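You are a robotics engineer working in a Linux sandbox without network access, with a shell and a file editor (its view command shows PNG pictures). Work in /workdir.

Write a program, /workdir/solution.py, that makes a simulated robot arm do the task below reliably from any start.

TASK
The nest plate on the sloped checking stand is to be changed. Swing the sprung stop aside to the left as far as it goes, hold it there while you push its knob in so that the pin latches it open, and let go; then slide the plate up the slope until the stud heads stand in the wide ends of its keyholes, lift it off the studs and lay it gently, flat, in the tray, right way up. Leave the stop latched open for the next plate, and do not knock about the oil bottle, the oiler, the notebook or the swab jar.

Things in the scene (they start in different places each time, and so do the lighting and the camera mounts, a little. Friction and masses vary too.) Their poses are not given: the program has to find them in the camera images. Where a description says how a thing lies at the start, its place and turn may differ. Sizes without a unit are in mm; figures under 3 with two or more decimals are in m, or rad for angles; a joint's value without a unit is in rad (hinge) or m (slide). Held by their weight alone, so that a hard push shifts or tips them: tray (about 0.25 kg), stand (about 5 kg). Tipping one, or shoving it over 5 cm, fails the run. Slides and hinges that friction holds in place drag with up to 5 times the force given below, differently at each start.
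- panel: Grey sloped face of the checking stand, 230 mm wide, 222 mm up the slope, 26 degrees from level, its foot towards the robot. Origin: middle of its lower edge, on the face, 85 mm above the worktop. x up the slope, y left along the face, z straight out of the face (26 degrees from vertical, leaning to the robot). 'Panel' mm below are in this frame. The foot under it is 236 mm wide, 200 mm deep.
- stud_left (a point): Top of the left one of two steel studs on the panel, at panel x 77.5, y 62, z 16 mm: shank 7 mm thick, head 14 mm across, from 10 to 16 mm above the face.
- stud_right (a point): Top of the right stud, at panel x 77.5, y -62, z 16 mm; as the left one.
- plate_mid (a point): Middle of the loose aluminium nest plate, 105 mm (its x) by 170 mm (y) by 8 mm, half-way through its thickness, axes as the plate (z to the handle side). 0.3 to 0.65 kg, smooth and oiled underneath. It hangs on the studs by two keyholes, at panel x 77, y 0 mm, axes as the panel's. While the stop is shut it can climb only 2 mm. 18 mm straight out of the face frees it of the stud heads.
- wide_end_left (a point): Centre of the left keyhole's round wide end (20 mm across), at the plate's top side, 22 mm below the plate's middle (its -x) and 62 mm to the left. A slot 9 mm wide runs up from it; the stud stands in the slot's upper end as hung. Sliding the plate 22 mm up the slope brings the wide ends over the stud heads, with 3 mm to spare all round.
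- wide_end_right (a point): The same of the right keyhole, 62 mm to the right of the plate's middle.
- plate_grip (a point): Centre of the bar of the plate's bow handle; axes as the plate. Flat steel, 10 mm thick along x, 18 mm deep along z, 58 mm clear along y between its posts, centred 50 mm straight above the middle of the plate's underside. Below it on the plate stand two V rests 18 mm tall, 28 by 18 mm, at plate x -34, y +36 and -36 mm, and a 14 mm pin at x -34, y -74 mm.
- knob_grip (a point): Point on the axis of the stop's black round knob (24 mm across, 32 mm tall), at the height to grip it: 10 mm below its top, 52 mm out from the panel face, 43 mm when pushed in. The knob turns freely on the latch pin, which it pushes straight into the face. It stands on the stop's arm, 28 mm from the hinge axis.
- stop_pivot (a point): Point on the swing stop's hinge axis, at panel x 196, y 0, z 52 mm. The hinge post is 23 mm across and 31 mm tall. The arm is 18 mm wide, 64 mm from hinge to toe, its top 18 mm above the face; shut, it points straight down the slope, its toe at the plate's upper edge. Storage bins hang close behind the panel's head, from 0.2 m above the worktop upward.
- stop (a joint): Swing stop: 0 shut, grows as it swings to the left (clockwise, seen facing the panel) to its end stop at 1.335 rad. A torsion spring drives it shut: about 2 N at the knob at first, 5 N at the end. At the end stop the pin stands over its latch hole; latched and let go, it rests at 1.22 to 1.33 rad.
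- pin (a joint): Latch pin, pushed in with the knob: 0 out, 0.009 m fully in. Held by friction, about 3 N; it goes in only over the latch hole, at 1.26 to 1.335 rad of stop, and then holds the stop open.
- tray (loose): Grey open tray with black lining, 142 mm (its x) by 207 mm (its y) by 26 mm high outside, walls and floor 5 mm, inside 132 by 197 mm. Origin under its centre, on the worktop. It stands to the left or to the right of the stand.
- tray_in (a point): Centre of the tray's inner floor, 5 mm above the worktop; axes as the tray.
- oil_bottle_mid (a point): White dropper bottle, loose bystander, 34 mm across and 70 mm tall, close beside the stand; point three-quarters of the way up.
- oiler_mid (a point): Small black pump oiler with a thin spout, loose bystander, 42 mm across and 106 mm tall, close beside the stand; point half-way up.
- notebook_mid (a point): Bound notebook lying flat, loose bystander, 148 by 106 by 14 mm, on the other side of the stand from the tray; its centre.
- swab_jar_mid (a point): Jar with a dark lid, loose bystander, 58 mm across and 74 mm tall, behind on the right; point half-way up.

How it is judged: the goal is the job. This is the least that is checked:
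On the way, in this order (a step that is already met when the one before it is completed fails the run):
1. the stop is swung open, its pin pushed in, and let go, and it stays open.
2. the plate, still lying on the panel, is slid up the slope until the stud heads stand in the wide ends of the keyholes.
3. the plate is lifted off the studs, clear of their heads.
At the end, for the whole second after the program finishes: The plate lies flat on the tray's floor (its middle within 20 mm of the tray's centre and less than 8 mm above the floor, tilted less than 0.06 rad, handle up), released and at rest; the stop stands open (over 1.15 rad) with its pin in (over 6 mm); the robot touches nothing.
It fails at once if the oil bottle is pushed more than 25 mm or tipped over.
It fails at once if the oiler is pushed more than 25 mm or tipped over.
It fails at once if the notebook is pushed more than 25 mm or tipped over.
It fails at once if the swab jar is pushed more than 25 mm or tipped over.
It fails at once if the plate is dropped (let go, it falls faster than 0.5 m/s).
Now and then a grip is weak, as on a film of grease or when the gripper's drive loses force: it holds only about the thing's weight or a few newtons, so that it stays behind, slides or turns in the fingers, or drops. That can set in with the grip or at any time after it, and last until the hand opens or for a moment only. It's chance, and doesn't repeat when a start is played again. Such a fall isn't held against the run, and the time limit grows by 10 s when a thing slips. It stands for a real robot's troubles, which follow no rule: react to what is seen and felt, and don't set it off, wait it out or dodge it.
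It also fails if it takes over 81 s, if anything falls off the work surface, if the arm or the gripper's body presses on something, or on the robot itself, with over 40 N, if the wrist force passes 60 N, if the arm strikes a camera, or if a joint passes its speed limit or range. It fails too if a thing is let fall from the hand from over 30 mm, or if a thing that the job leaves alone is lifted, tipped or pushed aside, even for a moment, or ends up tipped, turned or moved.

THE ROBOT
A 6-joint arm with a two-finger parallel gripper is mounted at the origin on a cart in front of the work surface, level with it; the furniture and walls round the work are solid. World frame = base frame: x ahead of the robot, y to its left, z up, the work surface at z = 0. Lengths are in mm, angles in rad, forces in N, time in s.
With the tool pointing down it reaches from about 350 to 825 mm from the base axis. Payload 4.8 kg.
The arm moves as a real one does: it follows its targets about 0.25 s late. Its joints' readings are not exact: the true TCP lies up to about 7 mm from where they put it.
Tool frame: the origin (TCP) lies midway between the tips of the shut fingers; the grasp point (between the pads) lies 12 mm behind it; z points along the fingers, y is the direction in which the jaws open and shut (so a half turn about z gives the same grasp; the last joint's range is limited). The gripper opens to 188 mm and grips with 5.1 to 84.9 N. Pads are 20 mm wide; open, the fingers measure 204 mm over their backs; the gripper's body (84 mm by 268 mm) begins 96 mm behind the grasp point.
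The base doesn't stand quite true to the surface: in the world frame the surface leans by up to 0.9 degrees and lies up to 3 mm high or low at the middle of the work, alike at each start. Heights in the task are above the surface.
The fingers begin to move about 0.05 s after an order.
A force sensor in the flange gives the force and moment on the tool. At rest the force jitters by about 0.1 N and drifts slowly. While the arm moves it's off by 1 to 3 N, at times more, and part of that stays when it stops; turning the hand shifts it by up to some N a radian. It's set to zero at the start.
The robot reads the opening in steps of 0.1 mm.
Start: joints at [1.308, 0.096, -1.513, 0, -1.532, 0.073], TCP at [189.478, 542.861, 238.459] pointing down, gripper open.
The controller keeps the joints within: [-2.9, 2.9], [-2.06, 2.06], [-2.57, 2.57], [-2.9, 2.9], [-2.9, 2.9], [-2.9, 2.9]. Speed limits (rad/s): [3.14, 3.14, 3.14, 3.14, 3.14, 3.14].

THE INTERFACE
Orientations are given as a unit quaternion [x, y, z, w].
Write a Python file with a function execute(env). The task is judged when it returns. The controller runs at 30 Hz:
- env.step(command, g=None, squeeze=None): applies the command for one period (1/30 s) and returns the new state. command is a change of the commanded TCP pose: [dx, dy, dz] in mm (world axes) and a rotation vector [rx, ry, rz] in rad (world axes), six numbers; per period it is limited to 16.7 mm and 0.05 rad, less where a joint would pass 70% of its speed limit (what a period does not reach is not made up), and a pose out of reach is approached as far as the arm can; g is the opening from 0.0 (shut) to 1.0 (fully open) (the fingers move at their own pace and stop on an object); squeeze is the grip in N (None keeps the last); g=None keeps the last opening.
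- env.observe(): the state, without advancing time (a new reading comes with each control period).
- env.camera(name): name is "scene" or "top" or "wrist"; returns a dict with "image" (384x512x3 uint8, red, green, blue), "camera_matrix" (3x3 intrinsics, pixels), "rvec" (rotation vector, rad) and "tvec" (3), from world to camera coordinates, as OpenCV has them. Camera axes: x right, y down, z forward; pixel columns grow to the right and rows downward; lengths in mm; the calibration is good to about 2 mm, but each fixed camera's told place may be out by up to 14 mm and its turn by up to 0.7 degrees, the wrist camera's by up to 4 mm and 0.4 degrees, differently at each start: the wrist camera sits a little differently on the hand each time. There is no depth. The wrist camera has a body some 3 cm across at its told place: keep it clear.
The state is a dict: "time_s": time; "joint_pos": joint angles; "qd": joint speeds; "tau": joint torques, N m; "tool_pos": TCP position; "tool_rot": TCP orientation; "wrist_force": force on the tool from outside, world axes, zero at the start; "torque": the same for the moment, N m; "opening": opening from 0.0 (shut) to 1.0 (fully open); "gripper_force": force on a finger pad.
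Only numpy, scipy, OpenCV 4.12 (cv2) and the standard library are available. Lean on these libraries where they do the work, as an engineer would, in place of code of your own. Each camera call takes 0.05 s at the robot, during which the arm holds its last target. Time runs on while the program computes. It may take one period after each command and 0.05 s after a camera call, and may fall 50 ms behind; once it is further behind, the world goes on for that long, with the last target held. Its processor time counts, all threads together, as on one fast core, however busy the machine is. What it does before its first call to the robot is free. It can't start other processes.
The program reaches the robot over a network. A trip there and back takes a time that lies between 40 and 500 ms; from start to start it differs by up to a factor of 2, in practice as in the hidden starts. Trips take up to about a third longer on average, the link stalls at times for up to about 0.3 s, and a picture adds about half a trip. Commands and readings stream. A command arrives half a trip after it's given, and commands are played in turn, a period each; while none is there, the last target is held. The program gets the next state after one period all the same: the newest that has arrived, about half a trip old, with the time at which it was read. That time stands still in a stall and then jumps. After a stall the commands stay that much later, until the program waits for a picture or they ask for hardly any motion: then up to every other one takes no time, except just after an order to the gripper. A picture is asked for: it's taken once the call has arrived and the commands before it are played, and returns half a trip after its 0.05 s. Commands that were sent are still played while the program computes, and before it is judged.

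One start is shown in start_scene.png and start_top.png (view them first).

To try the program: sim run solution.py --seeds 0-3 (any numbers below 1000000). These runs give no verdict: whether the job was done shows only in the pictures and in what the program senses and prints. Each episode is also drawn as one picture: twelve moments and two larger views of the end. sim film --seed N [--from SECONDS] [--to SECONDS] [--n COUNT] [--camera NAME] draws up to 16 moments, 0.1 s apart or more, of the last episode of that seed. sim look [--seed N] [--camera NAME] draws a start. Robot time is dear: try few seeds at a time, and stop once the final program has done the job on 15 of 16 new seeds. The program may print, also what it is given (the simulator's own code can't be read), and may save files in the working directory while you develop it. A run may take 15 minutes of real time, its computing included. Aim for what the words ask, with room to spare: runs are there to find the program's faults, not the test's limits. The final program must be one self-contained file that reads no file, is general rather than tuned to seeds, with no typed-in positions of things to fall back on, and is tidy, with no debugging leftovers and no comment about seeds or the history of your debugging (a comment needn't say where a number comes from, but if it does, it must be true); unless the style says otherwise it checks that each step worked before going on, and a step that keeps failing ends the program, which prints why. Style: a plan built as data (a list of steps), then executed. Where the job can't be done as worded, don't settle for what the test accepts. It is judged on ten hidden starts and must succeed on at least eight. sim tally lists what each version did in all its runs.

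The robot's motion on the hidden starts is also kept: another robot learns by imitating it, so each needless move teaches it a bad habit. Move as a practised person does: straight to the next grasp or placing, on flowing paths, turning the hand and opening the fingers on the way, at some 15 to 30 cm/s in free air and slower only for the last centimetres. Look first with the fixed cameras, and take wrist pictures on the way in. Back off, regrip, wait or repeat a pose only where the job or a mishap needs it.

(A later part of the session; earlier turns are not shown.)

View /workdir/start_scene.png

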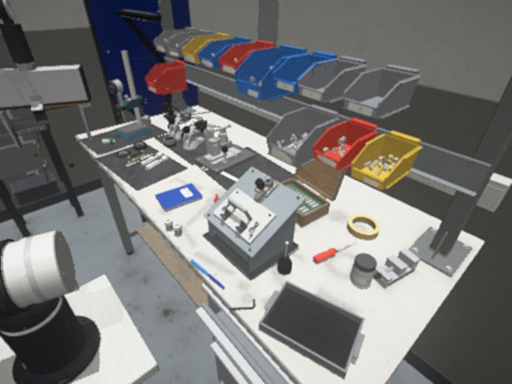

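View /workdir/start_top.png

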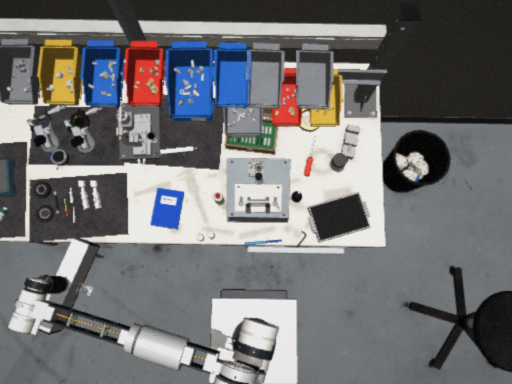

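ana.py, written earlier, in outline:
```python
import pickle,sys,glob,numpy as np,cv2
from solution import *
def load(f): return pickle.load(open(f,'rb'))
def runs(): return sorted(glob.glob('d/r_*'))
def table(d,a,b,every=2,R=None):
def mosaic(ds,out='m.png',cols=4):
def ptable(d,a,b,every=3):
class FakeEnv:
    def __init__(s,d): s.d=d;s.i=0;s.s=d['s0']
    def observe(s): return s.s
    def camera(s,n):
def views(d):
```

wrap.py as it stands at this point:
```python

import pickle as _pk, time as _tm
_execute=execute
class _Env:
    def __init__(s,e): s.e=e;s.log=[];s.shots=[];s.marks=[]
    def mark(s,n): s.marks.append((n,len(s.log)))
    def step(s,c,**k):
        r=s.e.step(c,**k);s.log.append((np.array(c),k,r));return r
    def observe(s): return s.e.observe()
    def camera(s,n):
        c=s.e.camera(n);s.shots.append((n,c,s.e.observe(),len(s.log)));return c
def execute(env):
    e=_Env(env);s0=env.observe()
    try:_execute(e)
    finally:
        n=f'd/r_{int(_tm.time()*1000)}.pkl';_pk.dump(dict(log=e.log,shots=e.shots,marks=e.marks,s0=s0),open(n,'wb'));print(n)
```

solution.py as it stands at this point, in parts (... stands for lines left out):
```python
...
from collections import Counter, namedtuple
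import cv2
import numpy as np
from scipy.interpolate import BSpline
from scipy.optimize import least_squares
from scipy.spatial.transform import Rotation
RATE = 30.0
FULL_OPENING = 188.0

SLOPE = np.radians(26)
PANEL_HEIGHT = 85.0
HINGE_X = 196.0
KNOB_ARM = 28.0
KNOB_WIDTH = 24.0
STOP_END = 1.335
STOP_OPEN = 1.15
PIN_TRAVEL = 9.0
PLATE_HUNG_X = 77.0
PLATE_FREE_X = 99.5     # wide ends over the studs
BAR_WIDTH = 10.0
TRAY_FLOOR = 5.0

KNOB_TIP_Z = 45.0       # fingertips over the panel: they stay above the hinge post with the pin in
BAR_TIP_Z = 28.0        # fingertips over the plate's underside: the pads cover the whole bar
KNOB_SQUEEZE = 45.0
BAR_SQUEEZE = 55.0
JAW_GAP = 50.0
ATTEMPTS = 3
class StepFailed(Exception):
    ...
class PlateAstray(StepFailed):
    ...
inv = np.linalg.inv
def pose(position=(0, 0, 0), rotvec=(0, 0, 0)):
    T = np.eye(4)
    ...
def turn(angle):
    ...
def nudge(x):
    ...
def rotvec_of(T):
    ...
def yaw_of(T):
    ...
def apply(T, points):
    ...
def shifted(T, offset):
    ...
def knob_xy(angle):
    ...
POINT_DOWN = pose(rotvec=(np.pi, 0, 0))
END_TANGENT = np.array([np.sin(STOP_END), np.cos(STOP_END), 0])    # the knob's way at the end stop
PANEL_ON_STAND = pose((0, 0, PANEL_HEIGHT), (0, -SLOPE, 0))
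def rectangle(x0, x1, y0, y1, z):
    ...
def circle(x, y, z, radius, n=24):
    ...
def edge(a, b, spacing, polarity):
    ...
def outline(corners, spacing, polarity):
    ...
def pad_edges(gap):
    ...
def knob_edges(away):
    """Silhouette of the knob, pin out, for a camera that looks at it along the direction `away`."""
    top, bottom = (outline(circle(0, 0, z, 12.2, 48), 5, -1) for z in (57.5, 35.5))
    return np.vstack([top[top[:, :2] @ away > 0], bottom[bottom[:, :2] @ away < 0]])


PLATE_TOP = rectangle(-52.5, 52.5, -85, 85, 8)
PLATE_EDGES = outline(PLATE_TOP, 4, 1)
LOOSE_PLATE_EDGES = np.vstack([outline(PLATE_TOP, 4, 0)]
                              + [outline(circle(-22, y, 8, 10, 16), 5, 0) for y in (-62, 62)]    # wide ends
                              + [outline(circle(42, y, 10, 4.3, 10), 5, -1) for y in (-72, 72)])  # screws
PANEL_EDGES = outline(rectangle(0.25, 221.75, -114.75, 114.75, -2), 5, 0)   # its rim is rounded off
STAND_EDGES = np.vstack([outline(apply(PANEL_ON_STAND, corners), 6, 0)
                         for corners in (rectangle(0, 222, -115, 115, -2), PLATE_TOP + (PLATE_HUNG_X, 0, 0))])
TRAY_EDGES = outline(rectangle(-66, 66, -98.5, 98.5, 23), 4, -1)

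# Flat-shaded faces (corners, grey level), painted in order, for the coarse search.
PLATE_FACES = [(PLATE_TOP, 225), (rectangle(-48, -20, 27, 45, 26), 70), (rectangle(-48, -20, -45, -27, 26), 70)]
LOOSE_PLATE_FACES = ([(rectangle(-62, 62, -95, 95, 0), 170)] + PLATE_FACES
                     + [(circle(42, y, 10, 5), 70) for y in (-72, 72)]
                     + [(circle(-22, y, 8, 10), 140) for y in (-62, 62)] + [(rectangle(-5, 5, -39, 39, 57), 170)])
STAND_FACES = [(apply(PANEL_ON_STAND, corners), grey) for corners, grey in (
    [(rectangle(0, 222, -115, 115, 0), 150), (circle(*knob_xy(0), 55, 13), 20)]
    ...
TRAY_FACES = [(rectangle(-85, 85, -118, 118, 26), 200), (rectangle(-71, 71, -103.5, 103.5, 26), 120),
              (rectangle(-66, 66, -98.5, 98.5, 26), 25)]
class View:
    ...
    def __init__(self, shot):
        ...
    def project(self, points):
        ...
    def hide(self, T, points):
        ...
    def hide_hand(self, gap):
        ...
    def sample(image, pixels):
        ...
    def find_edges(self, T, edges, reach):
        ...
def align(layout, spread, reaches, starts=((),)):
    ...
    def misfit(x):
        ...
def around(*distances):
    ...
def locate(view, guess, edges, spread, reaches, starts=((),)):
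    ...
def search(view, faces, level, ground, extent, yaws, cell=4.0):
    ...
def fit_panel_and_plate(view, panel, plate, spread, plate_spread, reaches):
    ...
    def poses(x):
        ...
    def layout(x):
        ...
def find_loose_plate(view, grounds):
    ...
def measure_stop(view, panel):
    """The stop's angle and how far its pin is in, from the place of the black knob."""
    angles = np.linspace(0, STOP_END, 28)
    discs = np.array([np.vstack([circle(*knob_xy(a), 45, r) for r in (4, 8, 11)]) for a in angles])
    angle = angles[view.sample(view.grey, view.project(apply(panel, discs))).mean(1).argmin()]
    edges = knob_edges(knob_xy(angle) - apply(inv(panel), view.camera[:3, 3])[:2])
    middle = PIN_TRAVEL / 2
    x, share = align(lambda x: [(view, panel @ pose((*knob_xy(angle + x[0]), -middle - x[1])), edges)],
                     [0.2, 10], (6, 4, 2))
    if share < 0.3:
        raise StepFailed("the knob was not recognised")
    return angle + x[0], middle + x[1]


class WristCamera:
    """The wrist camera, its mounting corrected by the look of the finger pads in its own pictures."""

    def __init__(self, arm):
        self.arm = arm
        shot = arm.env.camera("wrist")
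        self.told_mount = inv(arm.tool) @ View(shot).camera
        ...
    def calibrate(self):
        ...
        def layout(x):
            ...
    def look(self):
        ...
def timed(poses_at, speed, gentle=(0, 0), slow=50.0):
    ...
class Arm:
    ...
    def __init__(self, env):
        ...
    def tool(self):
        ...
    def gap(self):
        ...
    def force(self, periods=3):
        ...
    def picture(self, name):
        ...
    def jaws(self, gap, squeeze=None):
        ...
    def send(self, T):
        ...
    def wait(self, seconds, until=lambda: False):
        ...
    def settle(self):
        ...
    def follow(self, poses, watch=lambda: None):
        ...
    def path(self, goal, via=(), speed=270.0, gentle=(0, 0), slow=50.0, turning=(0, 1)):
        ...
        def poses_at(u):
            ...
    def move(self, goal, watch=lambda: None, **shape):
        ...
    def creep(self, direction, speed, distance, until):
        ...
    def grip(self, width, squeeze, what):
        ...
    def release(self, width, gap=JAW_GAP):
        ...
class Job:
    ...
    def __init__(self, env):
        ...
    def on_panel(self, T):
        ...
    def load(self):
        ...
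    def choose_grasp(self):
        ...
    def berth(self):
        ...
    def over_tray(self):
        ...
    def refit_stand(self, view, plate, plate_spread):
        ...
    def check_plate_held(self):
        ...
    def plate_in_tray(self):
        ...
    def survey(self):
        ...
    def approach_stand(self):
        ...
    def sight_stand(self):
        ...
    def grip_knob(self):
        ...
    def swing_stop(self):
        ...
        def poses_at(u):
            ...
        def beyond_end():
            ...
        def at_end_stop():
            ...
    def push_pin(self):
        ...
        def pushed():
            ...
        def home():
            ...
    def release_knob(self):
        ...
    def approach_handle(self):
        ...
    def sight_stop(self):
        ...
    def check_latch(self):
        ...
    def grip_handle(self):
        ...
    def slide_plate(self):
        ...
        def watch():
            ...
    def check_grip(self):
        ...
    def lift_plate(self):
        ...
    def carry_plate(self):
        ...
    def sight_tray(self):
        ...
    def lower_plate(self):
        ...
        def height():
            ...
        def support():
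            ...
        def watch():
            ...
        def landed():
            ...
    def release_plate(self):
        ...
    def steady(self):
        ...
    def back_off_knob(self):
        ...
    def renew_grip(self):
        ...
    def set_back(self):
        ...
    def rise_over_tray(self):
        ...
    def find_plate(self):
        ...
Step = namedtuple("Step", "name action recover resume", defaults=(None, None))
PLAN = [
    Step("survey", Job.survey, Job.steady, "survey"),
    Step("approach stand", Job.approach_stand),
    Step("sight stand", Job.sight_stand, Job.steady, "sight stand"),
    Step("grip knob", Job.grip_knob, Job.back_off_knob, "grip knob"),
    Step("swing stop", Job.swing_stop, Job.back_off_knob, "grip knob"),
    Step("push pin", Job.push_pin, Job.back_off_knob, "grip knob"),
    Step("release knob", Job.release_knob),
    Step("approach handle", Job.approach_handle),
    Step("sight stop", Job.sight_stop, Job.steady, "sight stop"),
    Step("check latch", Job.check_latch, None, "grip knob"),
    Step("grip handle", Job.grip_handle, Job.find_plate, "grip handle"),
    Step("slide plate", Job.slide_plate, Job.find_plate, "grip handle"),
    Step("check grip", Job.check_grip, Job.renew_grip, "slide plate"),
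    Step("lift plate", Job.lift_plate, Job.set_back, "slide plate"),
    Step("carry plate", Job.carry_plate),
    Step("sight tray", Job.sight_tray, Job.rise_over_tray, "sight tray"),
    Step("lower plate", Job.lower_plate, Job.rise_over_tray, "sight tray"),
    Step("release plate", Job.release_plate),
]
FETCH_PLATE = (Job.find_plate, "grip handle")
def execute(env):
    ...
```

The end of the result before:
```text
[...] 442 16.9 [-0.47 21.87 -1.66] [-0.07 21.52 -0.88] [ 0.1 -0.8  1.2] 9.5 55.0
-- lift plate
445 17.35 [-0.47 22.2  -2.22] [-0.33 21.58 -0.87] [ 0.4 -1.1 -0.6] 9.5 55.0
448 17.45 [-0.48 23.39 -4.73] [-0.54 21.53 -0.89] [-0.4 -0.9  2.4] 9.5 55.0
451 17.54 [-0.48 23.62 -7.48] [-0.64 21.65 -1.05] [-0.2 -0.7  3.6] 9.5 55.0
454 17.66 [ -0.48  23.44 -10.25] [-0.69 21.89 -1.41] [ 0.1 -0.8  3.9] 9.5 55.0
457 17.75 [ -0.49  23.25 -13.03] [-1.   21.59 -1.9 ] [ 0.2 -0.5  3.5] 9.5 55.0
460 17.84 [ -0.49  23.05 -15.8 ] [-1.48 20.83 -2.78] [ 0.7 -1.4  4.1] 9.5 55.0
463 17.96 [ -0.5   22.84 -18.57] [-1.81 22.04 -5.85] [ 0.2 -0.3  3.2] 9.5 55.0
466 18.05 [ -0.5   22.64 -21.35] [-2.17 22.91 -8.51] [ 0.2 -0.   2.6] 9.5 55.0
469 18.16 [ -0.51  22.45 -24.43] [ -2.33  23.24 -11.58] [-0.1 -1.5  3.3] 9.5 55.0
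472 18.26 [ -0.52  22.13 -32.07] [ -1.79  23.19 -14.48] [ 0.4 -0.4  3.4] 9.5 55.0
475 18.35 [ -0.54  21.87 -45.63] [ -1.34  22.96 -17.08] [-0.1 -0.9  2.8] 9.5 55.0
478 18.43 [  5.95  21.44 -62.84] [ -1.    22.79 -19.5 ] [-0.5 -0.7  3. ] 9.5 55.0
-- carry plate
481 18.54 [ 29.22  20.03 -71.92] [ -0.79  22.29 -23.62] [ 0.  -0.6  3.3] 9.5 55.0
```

```bash
cd /workdir; cat > t4.py <<'E'
from ana import *
import io,contextlib
O=[]
for f in sorted(glob.glob('old/r_17992146*')+glob.glob('old/r_17992143*')+glob.glob('old/r_17992144*')+runs()):
  with contextlib.redirect_stdout(io.StringIO()):
    j,top,V=views(load(f));st,_=search(top,STAND_FACES,130,pose((520,0,0)),(170,500),np.radians(np.arange(-30,31,5)));st,_=search(V[0],STAND_FACES,130,st,(45,45),[0],2.5)
    P,pl=fit_panel_and_plate(V[0],st@PANEL_ON_STAND,pose((77,0,0)),[15,15,15,.015,.015,.04],[.3,.5,.05,.003],(14,10,6,3,2))
    P,pl=fit_panel_and_plate(V[1],P,pl,[4,4,4,.003,.003,.006],[1,1,.05,.01],(8,5,3,2))
  v=V[1];a,dp=measure_stop(v,P);e=knob_edges(knob_xy(a)-apply(inv(P),v.camera[:3,3])[:2])
  x,q=align(lambda x:[(v,P@pose((*(knob_xy(1.23)+x),-9)),e)],[3,3],(5,3,2))
  print(f,apply(inv(P),v.camera[:3,3]).round(),round(a,3),round(dp,1),'xy off',x,q)
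  T=P@pose((*knob_xy(a),-dp));im=cv2.copyMakeBorder(draw(v,[(T,e)],6),200,200,200,200,0);c=(v.project(apply(T,(0,0,45)))*6).astype(int)+200;O.append(im[c[1]-190:c[1]+190,c[0]-190:c[0]+190])
cv2.imwrite('a.png',np.vstack([np.hstack(O[:4]),np.hstack(O[4:8])]))
E
python3 t4.py
```

View /workdir/a.png

```text
d/r_1799214868262.pkl [ 99.  77. 305.] 1.207 8.0 xy off [-0.21 -0.41] 0.9791666666666666
d/r_1799214871108.pkl [ 98.  76. 301.] 1.204 6.7 xy off [ 0.17 -0.74] 0.9791666666666666
d/r_1799214873714.pkl [ 98.  76. 303.] 1.206 7.0 xy off [ 0.08 -0.65] 0.9791666666666666
old/r_1799214399615.pkl [ 98. -73. 303.] 1.147 9.5 xy off [-0.07  0.12] 0.9791666666666666
old/r_1799214409111.pkl [100. -72. 307.] 1.238 9.7 xy off [ 0.   -0.18] 1.0
old/r_1799214667948.pkl [104.  78. 304.] 1.206 7.3 xy off [-0.04 -0.61] 0.9791666666666666
old/r_1799214668003.pkl [101. -72. 307.] 1.237 9.8 xy off [-0.07 -0.28] 0.9791666666666666
old/r_1799214671101.pkl [107.  76. 301.] 1.202 6.5 xy off [ 0.1 -0.8] 0.9791666666666666
```

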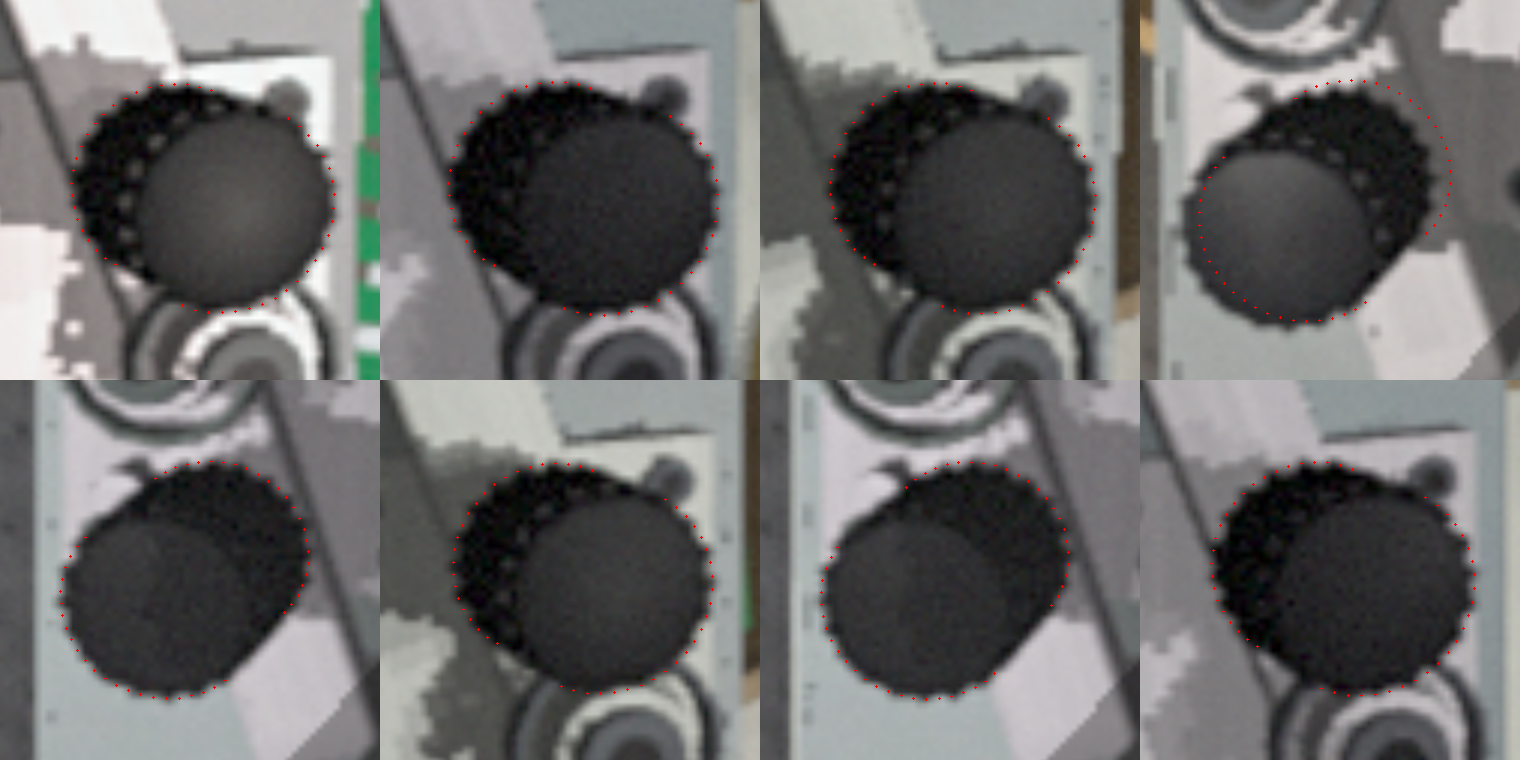

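```bash
cd /workdir; python3 - <<'E'
exec(open('ed.py').read())
cut("    middle = PIN_TRAVEL / 2\n","class WristCamera",'''
    def fit(angle, angle_spread):
        def layout(x):
            knob = knob_xy(angle + x[0]) + (0, x[2])
            return [(view, panel @ pose((*knob, x[1] - PIN_TRAVEL)), edges)]

        x, share = align(layout, [angle_spread, 10, 0.5], (6, 5, 3, 2), [(), (0, PIN_TRAVEL), (0.08, 0), (-0.08, 0)])
        if share < 0.4:
            raise StepFailed("the knob was not recognised")
        return angle + x[0], PIN_TRAVEL - x[1]

    angle, depth = fit(angle, 0.2)
    # Angle and depth look much alike; knowing where the spring holds a latched stop tells them apart.
    return fit(STOP_LATCHED, 0.008) if angle > STOP_OPEN else (angle, depth)


''')
rep("STOP_OPEN = 1.15","STOP_LATCHED = 1.23\nSTOP_OPEN = 1.15")
rep("outline(rectangle(-66, 66, -98.5, 98.5, 23), 4, -1)","outline(rectangle(-66.5, 66.5, -99, 99, 23), 4, -1)   # inner side of the rim")
save()
E
python3 t4.py
cat > wrapf.py <<'E'

import pickle as _pk, time as _tm
_execute=execute
class _Env:
    def __init__(s,e): s.e=e;s.log=[];s.shots=[];s.marks=[];s.f=list(FAULTS);s.cur=None
    def mark(s,n):
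        s.marks.append((n,len(s.log)))
        if s.f and s.f[0][0]==n: s.cur=(len(s.log),)+s.f.pop(0)[1:]
    def step(s,c,**k):
        if s.cur:
            t0,a,b,o=s.cur
            if a<=len(s.log)-t0<b and k.get('g')==0: k=dict(k,**o)
        r=s.e.step(c,**k);s.log.append((np.array(c),k,r));return r
    def observe(s): return s.e.observe()
    def camera(s,n):
        c=s.e.camera(n);s.shots.append((n,c,s.e.observe(),len(s.log)));return c
def execute(env):
    e=_Env(env);s0=env.observe()
    try:_execute(e)
    finally:
        n=f'd/r_{int(_tm.time()*1000)}.pkl';_pk.dump(dict(log=e.log,shots=e.shots,marks=e.marks,s0=s0),open(n,'wb'));print(n)
E
cat > inj.sh <<'E'
(cat solution.py; echo "FAULTS=$2"; cat wrapf.py) > dev$1.py; sim run dev$1.py --seeds $1
E
mv d/r_* old/
bash inj.sh 8 "[('swing stop',10,90,dict(squeeze=5.1)),('lift plate',0,40,dict(g=13/188))]"
bash inj.sh 9 "[('push pin',0,70,dict(squeeze=5.1)),('carry plate',28,34,dict(g=13/188))]"
```

```text
d/r_1799214868262.pkl [ 99.  77. 305.] 1.228 9.4 xy off [-0.21 -0.41] 0.9791666666666666
d/r_1799214871108.pkl [ 98.  76. 301.] 1.227 8.2 xy off [ 0.17 -0.74] 0.9791666666666666
d/r_1799214873714.pkl [ 98.  76. 303.] 1.227 8.4 xy off [ 0.08 -0.65] 0.9791666666666666
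old/r_1799214399615.pkl [ 98. -73. 303.] 1.23 9.1 xy off [-0.07  0.12] 0.9791666666666666
old/r_1799214409111.pkl [100. -72. 307.] 1.231 9.2 xy off [ 0.01 -0.18] 1.0
old/r_1799214667948.pkl [104.  78. 304.] 1.227 8.7 xy off [-0.04 -0.61] 0.9791666666666666
old/r_1799214668003.pkl [101. -72. 307.] 1.231 9.3 xy off [-0.07 -0.28] 0.9791666666666666
old/r_1799214671101.pkl [107.  76. 301.] 1.227 8.3 xy off [ 0.1 -0.8] 0.9791666666666666
seed 8: ran (42.47 s, 0.67 s of it while the program computed)
  peaks (forces smoothed over 0.04 s; joint_speed as a share of its limit): {'wrist_N': 14.93, 'joint_speed': 0.45}
  printed:
    survey 0.77 0.9 [452.  52.] -0.17 [ 504. -408.] 0.28
    fit [ 0.6 -1.2  1.3] [77.6 -0.1 -0. ] 0.96
    swing 3.4 [-7.1 -2.7  3.3]
    push 8.9 [-4.9 -3.6 12.5]
    fit [-0.8  0.5 -0.2] [77.5  0.2  0. ] 1.0
    stop: 1.23 rad open, pin 4.9 mm in
    check latch: the stop is not latched
    swing 1.0 [-6.3 -4.  10.5]
    push 3.8 [-6.7 -4.2 10.9]
    fit [ 0.8  0.4 -0.2] [77.5  0.2 -0. ] 0.99
    stop: 1.23 rad open, pin 9.0 mm in
    fit [ 0.3 -0.7 -0.1] [99.3  0.5  0.9] 0.97
    slide [-0.12  0.51  0.41] [-2.1  0.3 -3.2] [ 0.6 -0.1 28.2]
    carry plate: the plate slipped out of the fingers
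    loose 0.89 [518.  52. 119.] [-0.04 -0.43 -0.2 ]
    plate: 453.8 mm from the tray's centre, 113.3 mm over its floor, tilted 0.426 rad
    loose 0.97 [518.  52. 119.] [-0.04 -0.44 -0.2 ]
    fit [ 0.1  0.9 -0.3] [77.4  0.5  0. ] 0.99
    fit [-0.2 -1.   0.5] [99.9  0.4  0.9] 0.96
    slide [0.47 0.4  0.4 ] [-2.9 -0.4 -3.1] [ 0.5  0.3 27.2]
    held 0.92 [ 0.3 -0.1 -0.9] [-0.005 -0.    -0.   ]
    tray 0.88 [ 3.9  0.5 -1.6] [0.    0.    0.008]
    lower -0.1 2.7
    plate: 1.2 mm from the tray's centre, 1.6 mm over its floor, tilted 0.003 rad
    Done: the stop is latched open and the plate lies in the tray.
    d/r_1799214986163.pkl
seed 8 drawn, picture: /workdir/pics/film_21_8.png
1 run
seed 9: ran (32.43 s, 0.72 s of it while the program computed)
  peaks (forces smoothed over 0.04 s; joint_speed as a share of its limit): {'wrist_N': 10.38, 'joint_speed': 0.42}
  printed:
    survey 0.77 0.9 [468.  12.] 0.09 [528. 368.] -0.28
    fit [0.7 0.5 1.5] [77.4 -0.1 -0. ] 0.98
    swing 0.9 [-6.7 -4.5  2.5]
    push 8.7 [-5.3 -3.4  6. ]
    fit [-1.1  0.4  0.4] [77.3 -0.3 -0. ] 0.97
    stop: 1.23 rad open, pin 9.5 mm in
    fit [-0.4 -0.4 -0.1] [99.4  0.8  0.9] 0.96
    slide [-0.02  0.81  0.36] [-2.5 -0.2 -5.5] [ 0.7 -0.1 27.9]
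    carry plate: the plate slipped out of the fingers
    loose 0.98 [512. 330.  20.] [-0.14  0.03 -0.13]
    plate: 39.0 mm from the tray's centre, 12.9 mm over its floor, tilted 0.138 rad
    loose 0.97 [511. 329.  18.] [-0.13  0.02 -0.13]
    held 0.96 [-0.3 -0.9 -0.2] [-0.001  0.     0.   ]
    tray 1.0 [5.5 5.  2.1] [ 0.    -0.     0.104]
    lower -2.7 2.7
    plate: 1.2 mm from the tray's centre, -1.2 mm over its floor, tilted 0.007 rad
    Done: the stop is latched open and the plate lies in the tray.
    d/r_1799215039020.pkl
seed 9 drawn, picture: /workdir/pics/film_22_9.png
1 run
```

View /workdir/pics/film_22_9.png

```bash
cd /workdir; mv d/r_* old/
bash inj.sh 10 "[('swing stop',32,50,dict(g=40/188)),('carry plate',6,12,dict(g=13/188))]"
bash inj.sh 11 "[('carry plate',16,22,dict(g=13/188))]"
```

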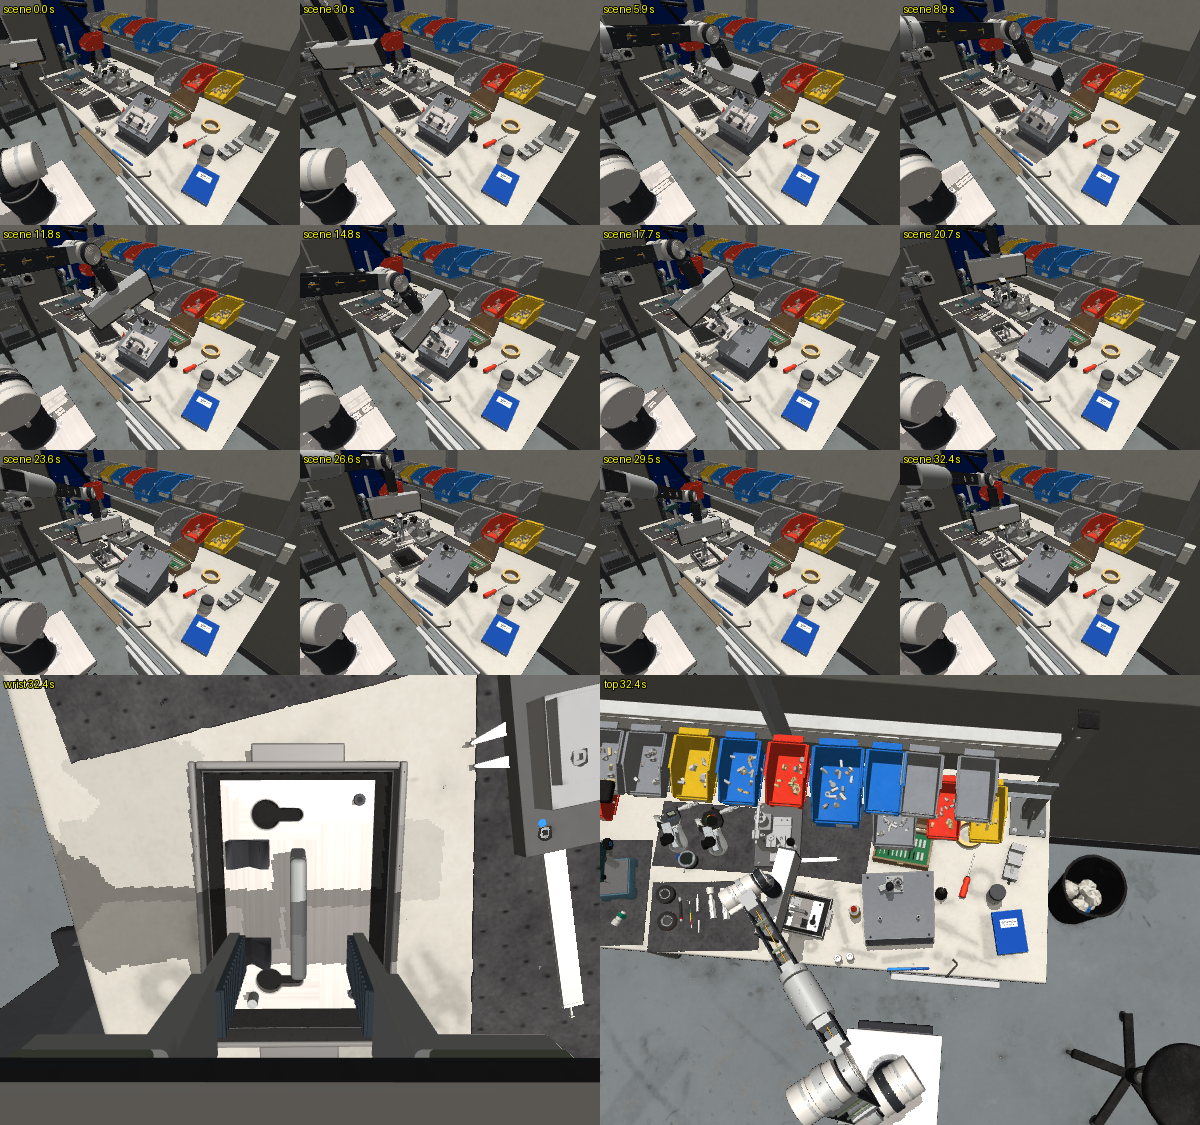

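```text
seed 10: ran (33.68 s, 1.15 s of it while the program computed)
  peaks (forces smoothed over 0.04 s; joint_speed as a share of its limit): {'wrist_N': 23.51, 'joint_speed': 0.42}
  printed:
    survey 0.8 0.89 [436.  60.] -0.09 [ 500. -384.] -0.14
    fit [-0.9  0.9  3.1] [77.3 -0.2 -0. ] 0.98
    swing 5.2 [0.2 0.3 0.8]
    swing stop: the end stop was not felt
    fit [ 0.4 -0.6  0.1] [77.2 -0.1 -0. ] 0.98
    swing 0.9 [-7.3 -2.4  7.8]
    push 8.1 [-12.3  -3.   16.6]
    fit [ 0.8  0.8 -1. ] [77.4  0.2  0. ] 1.0
    stop: 1.23 rad open, pin 8.9 mm in
    fit [-0.  -0.6  0.1] [99.8  0.8  0.7] 0.97
    slide [0.33 0.84 0.23] [-1.4 -0.7 -4. ] [ 0.4 -0.4 28.1]
    carry plate: the plate slipped out of the fingers
    loose 0.7 [520. 109. 146.] [-0.89 -0.38  0.91]
    loose 0.15 [453. -64.  22.] [-0.01  0.13 -1.92]
    loose 0.39 [ 405. -357.    8.] [ 0.69 -0.2  -2.97]
    Giving up: the plate was not found lying handle up.
    d/r_1799215098910.pkl
seed 10 drawn, picture: /workdir/pics/film_23_10.png
1 run
seed 11: ran (36.69 s, 1.43 s of it while the program computed)
  peaks (forces smoothed over 0.04 s; joint_speed as a share of its limit): {'wrist_N': 20.39, 'joint_speed': 0.41}
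  printed:
    survey 0.67 0.91 [428. -16.] -0.17 [484. 340.] -0.28
    fit [-1.3 -0.8  2.3] [77.4 -0.2  0. ] 0.96
    swing 0.8 [-7.3 -0.3  2.1]
    push 8.9 [-9.4 -1.3  6. ]
    fit [-0.7 -0.6  1.3] [77.2  0.  -0. ] 0.91
    stop: 1.23 rad open, pin 11.2 mm in
    fit [ 0.6 -0.  -0.3] [99.6  0.2  0.6] 0.94
    slide [0.11 0.2  0.14] [-1.8 -0.6 -2.8] [ 0.1 -0.2 28.6]
    carry plate: the plate slipped out of the fingers
    loose 0.9 [467. 165.   7.] [-0.03 -0.07 -0.76]
    plate: 186.2 mm from the tray's centre, -0.1 mm over its floor, tilted 0.095 rad
    loose 0.9 [465. 164.   5.] [-0.04 -0.09 -0.76]
    held 0.56 [-1.2 17.3  3. ] [ 0.497  0.001 -0.004]
    tray 0.83 [ -3.1 -26.3  -0.4] [-0.     0.    -0.016]
    lower plate: the plate met something 20 mm above the tray's floor
    held 0.88 [1.  1.6 0.4] [-0.112  0.     0.002]
    tray 0.65 [  0.1 -10.8   0.2] [0.    0.    0.005]
    lower plate: the plate met something 18 mm above the tray's floor
    held 0.94 [ 0.1 -6.2  0.4] [-0.128 -0.     0.   ]
    tray 0.3 [-0.4  4.5  0.5] [0.    0.    0.023]
    sight tray: the tray was not recognised in the wrist picture
    held 0.85 [-0.   1.2  0.3] [-0.001  0.     0.   ]
    tray 0.33 [ 0.6 20.1 -0. ] [-0.    -0.    -0.016]
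    sight tray: the tray was not recognised in the wrist picture
    held 0.85 [-0.  -0.1  0. ] [-0.002  0.    -0.   ]
    tray 0.4 [ 4.8 20.2 -0.6] [-0.     0.     0.035]
    sight tray: the tray was not recognised in the wrist picture
    Giving up: 'sight tray' failed 3 time(s).
    d/r_1799215158100.pkl
seed 11 drawn, picture: /workdir/pics/film_24_11.png
1 run
```

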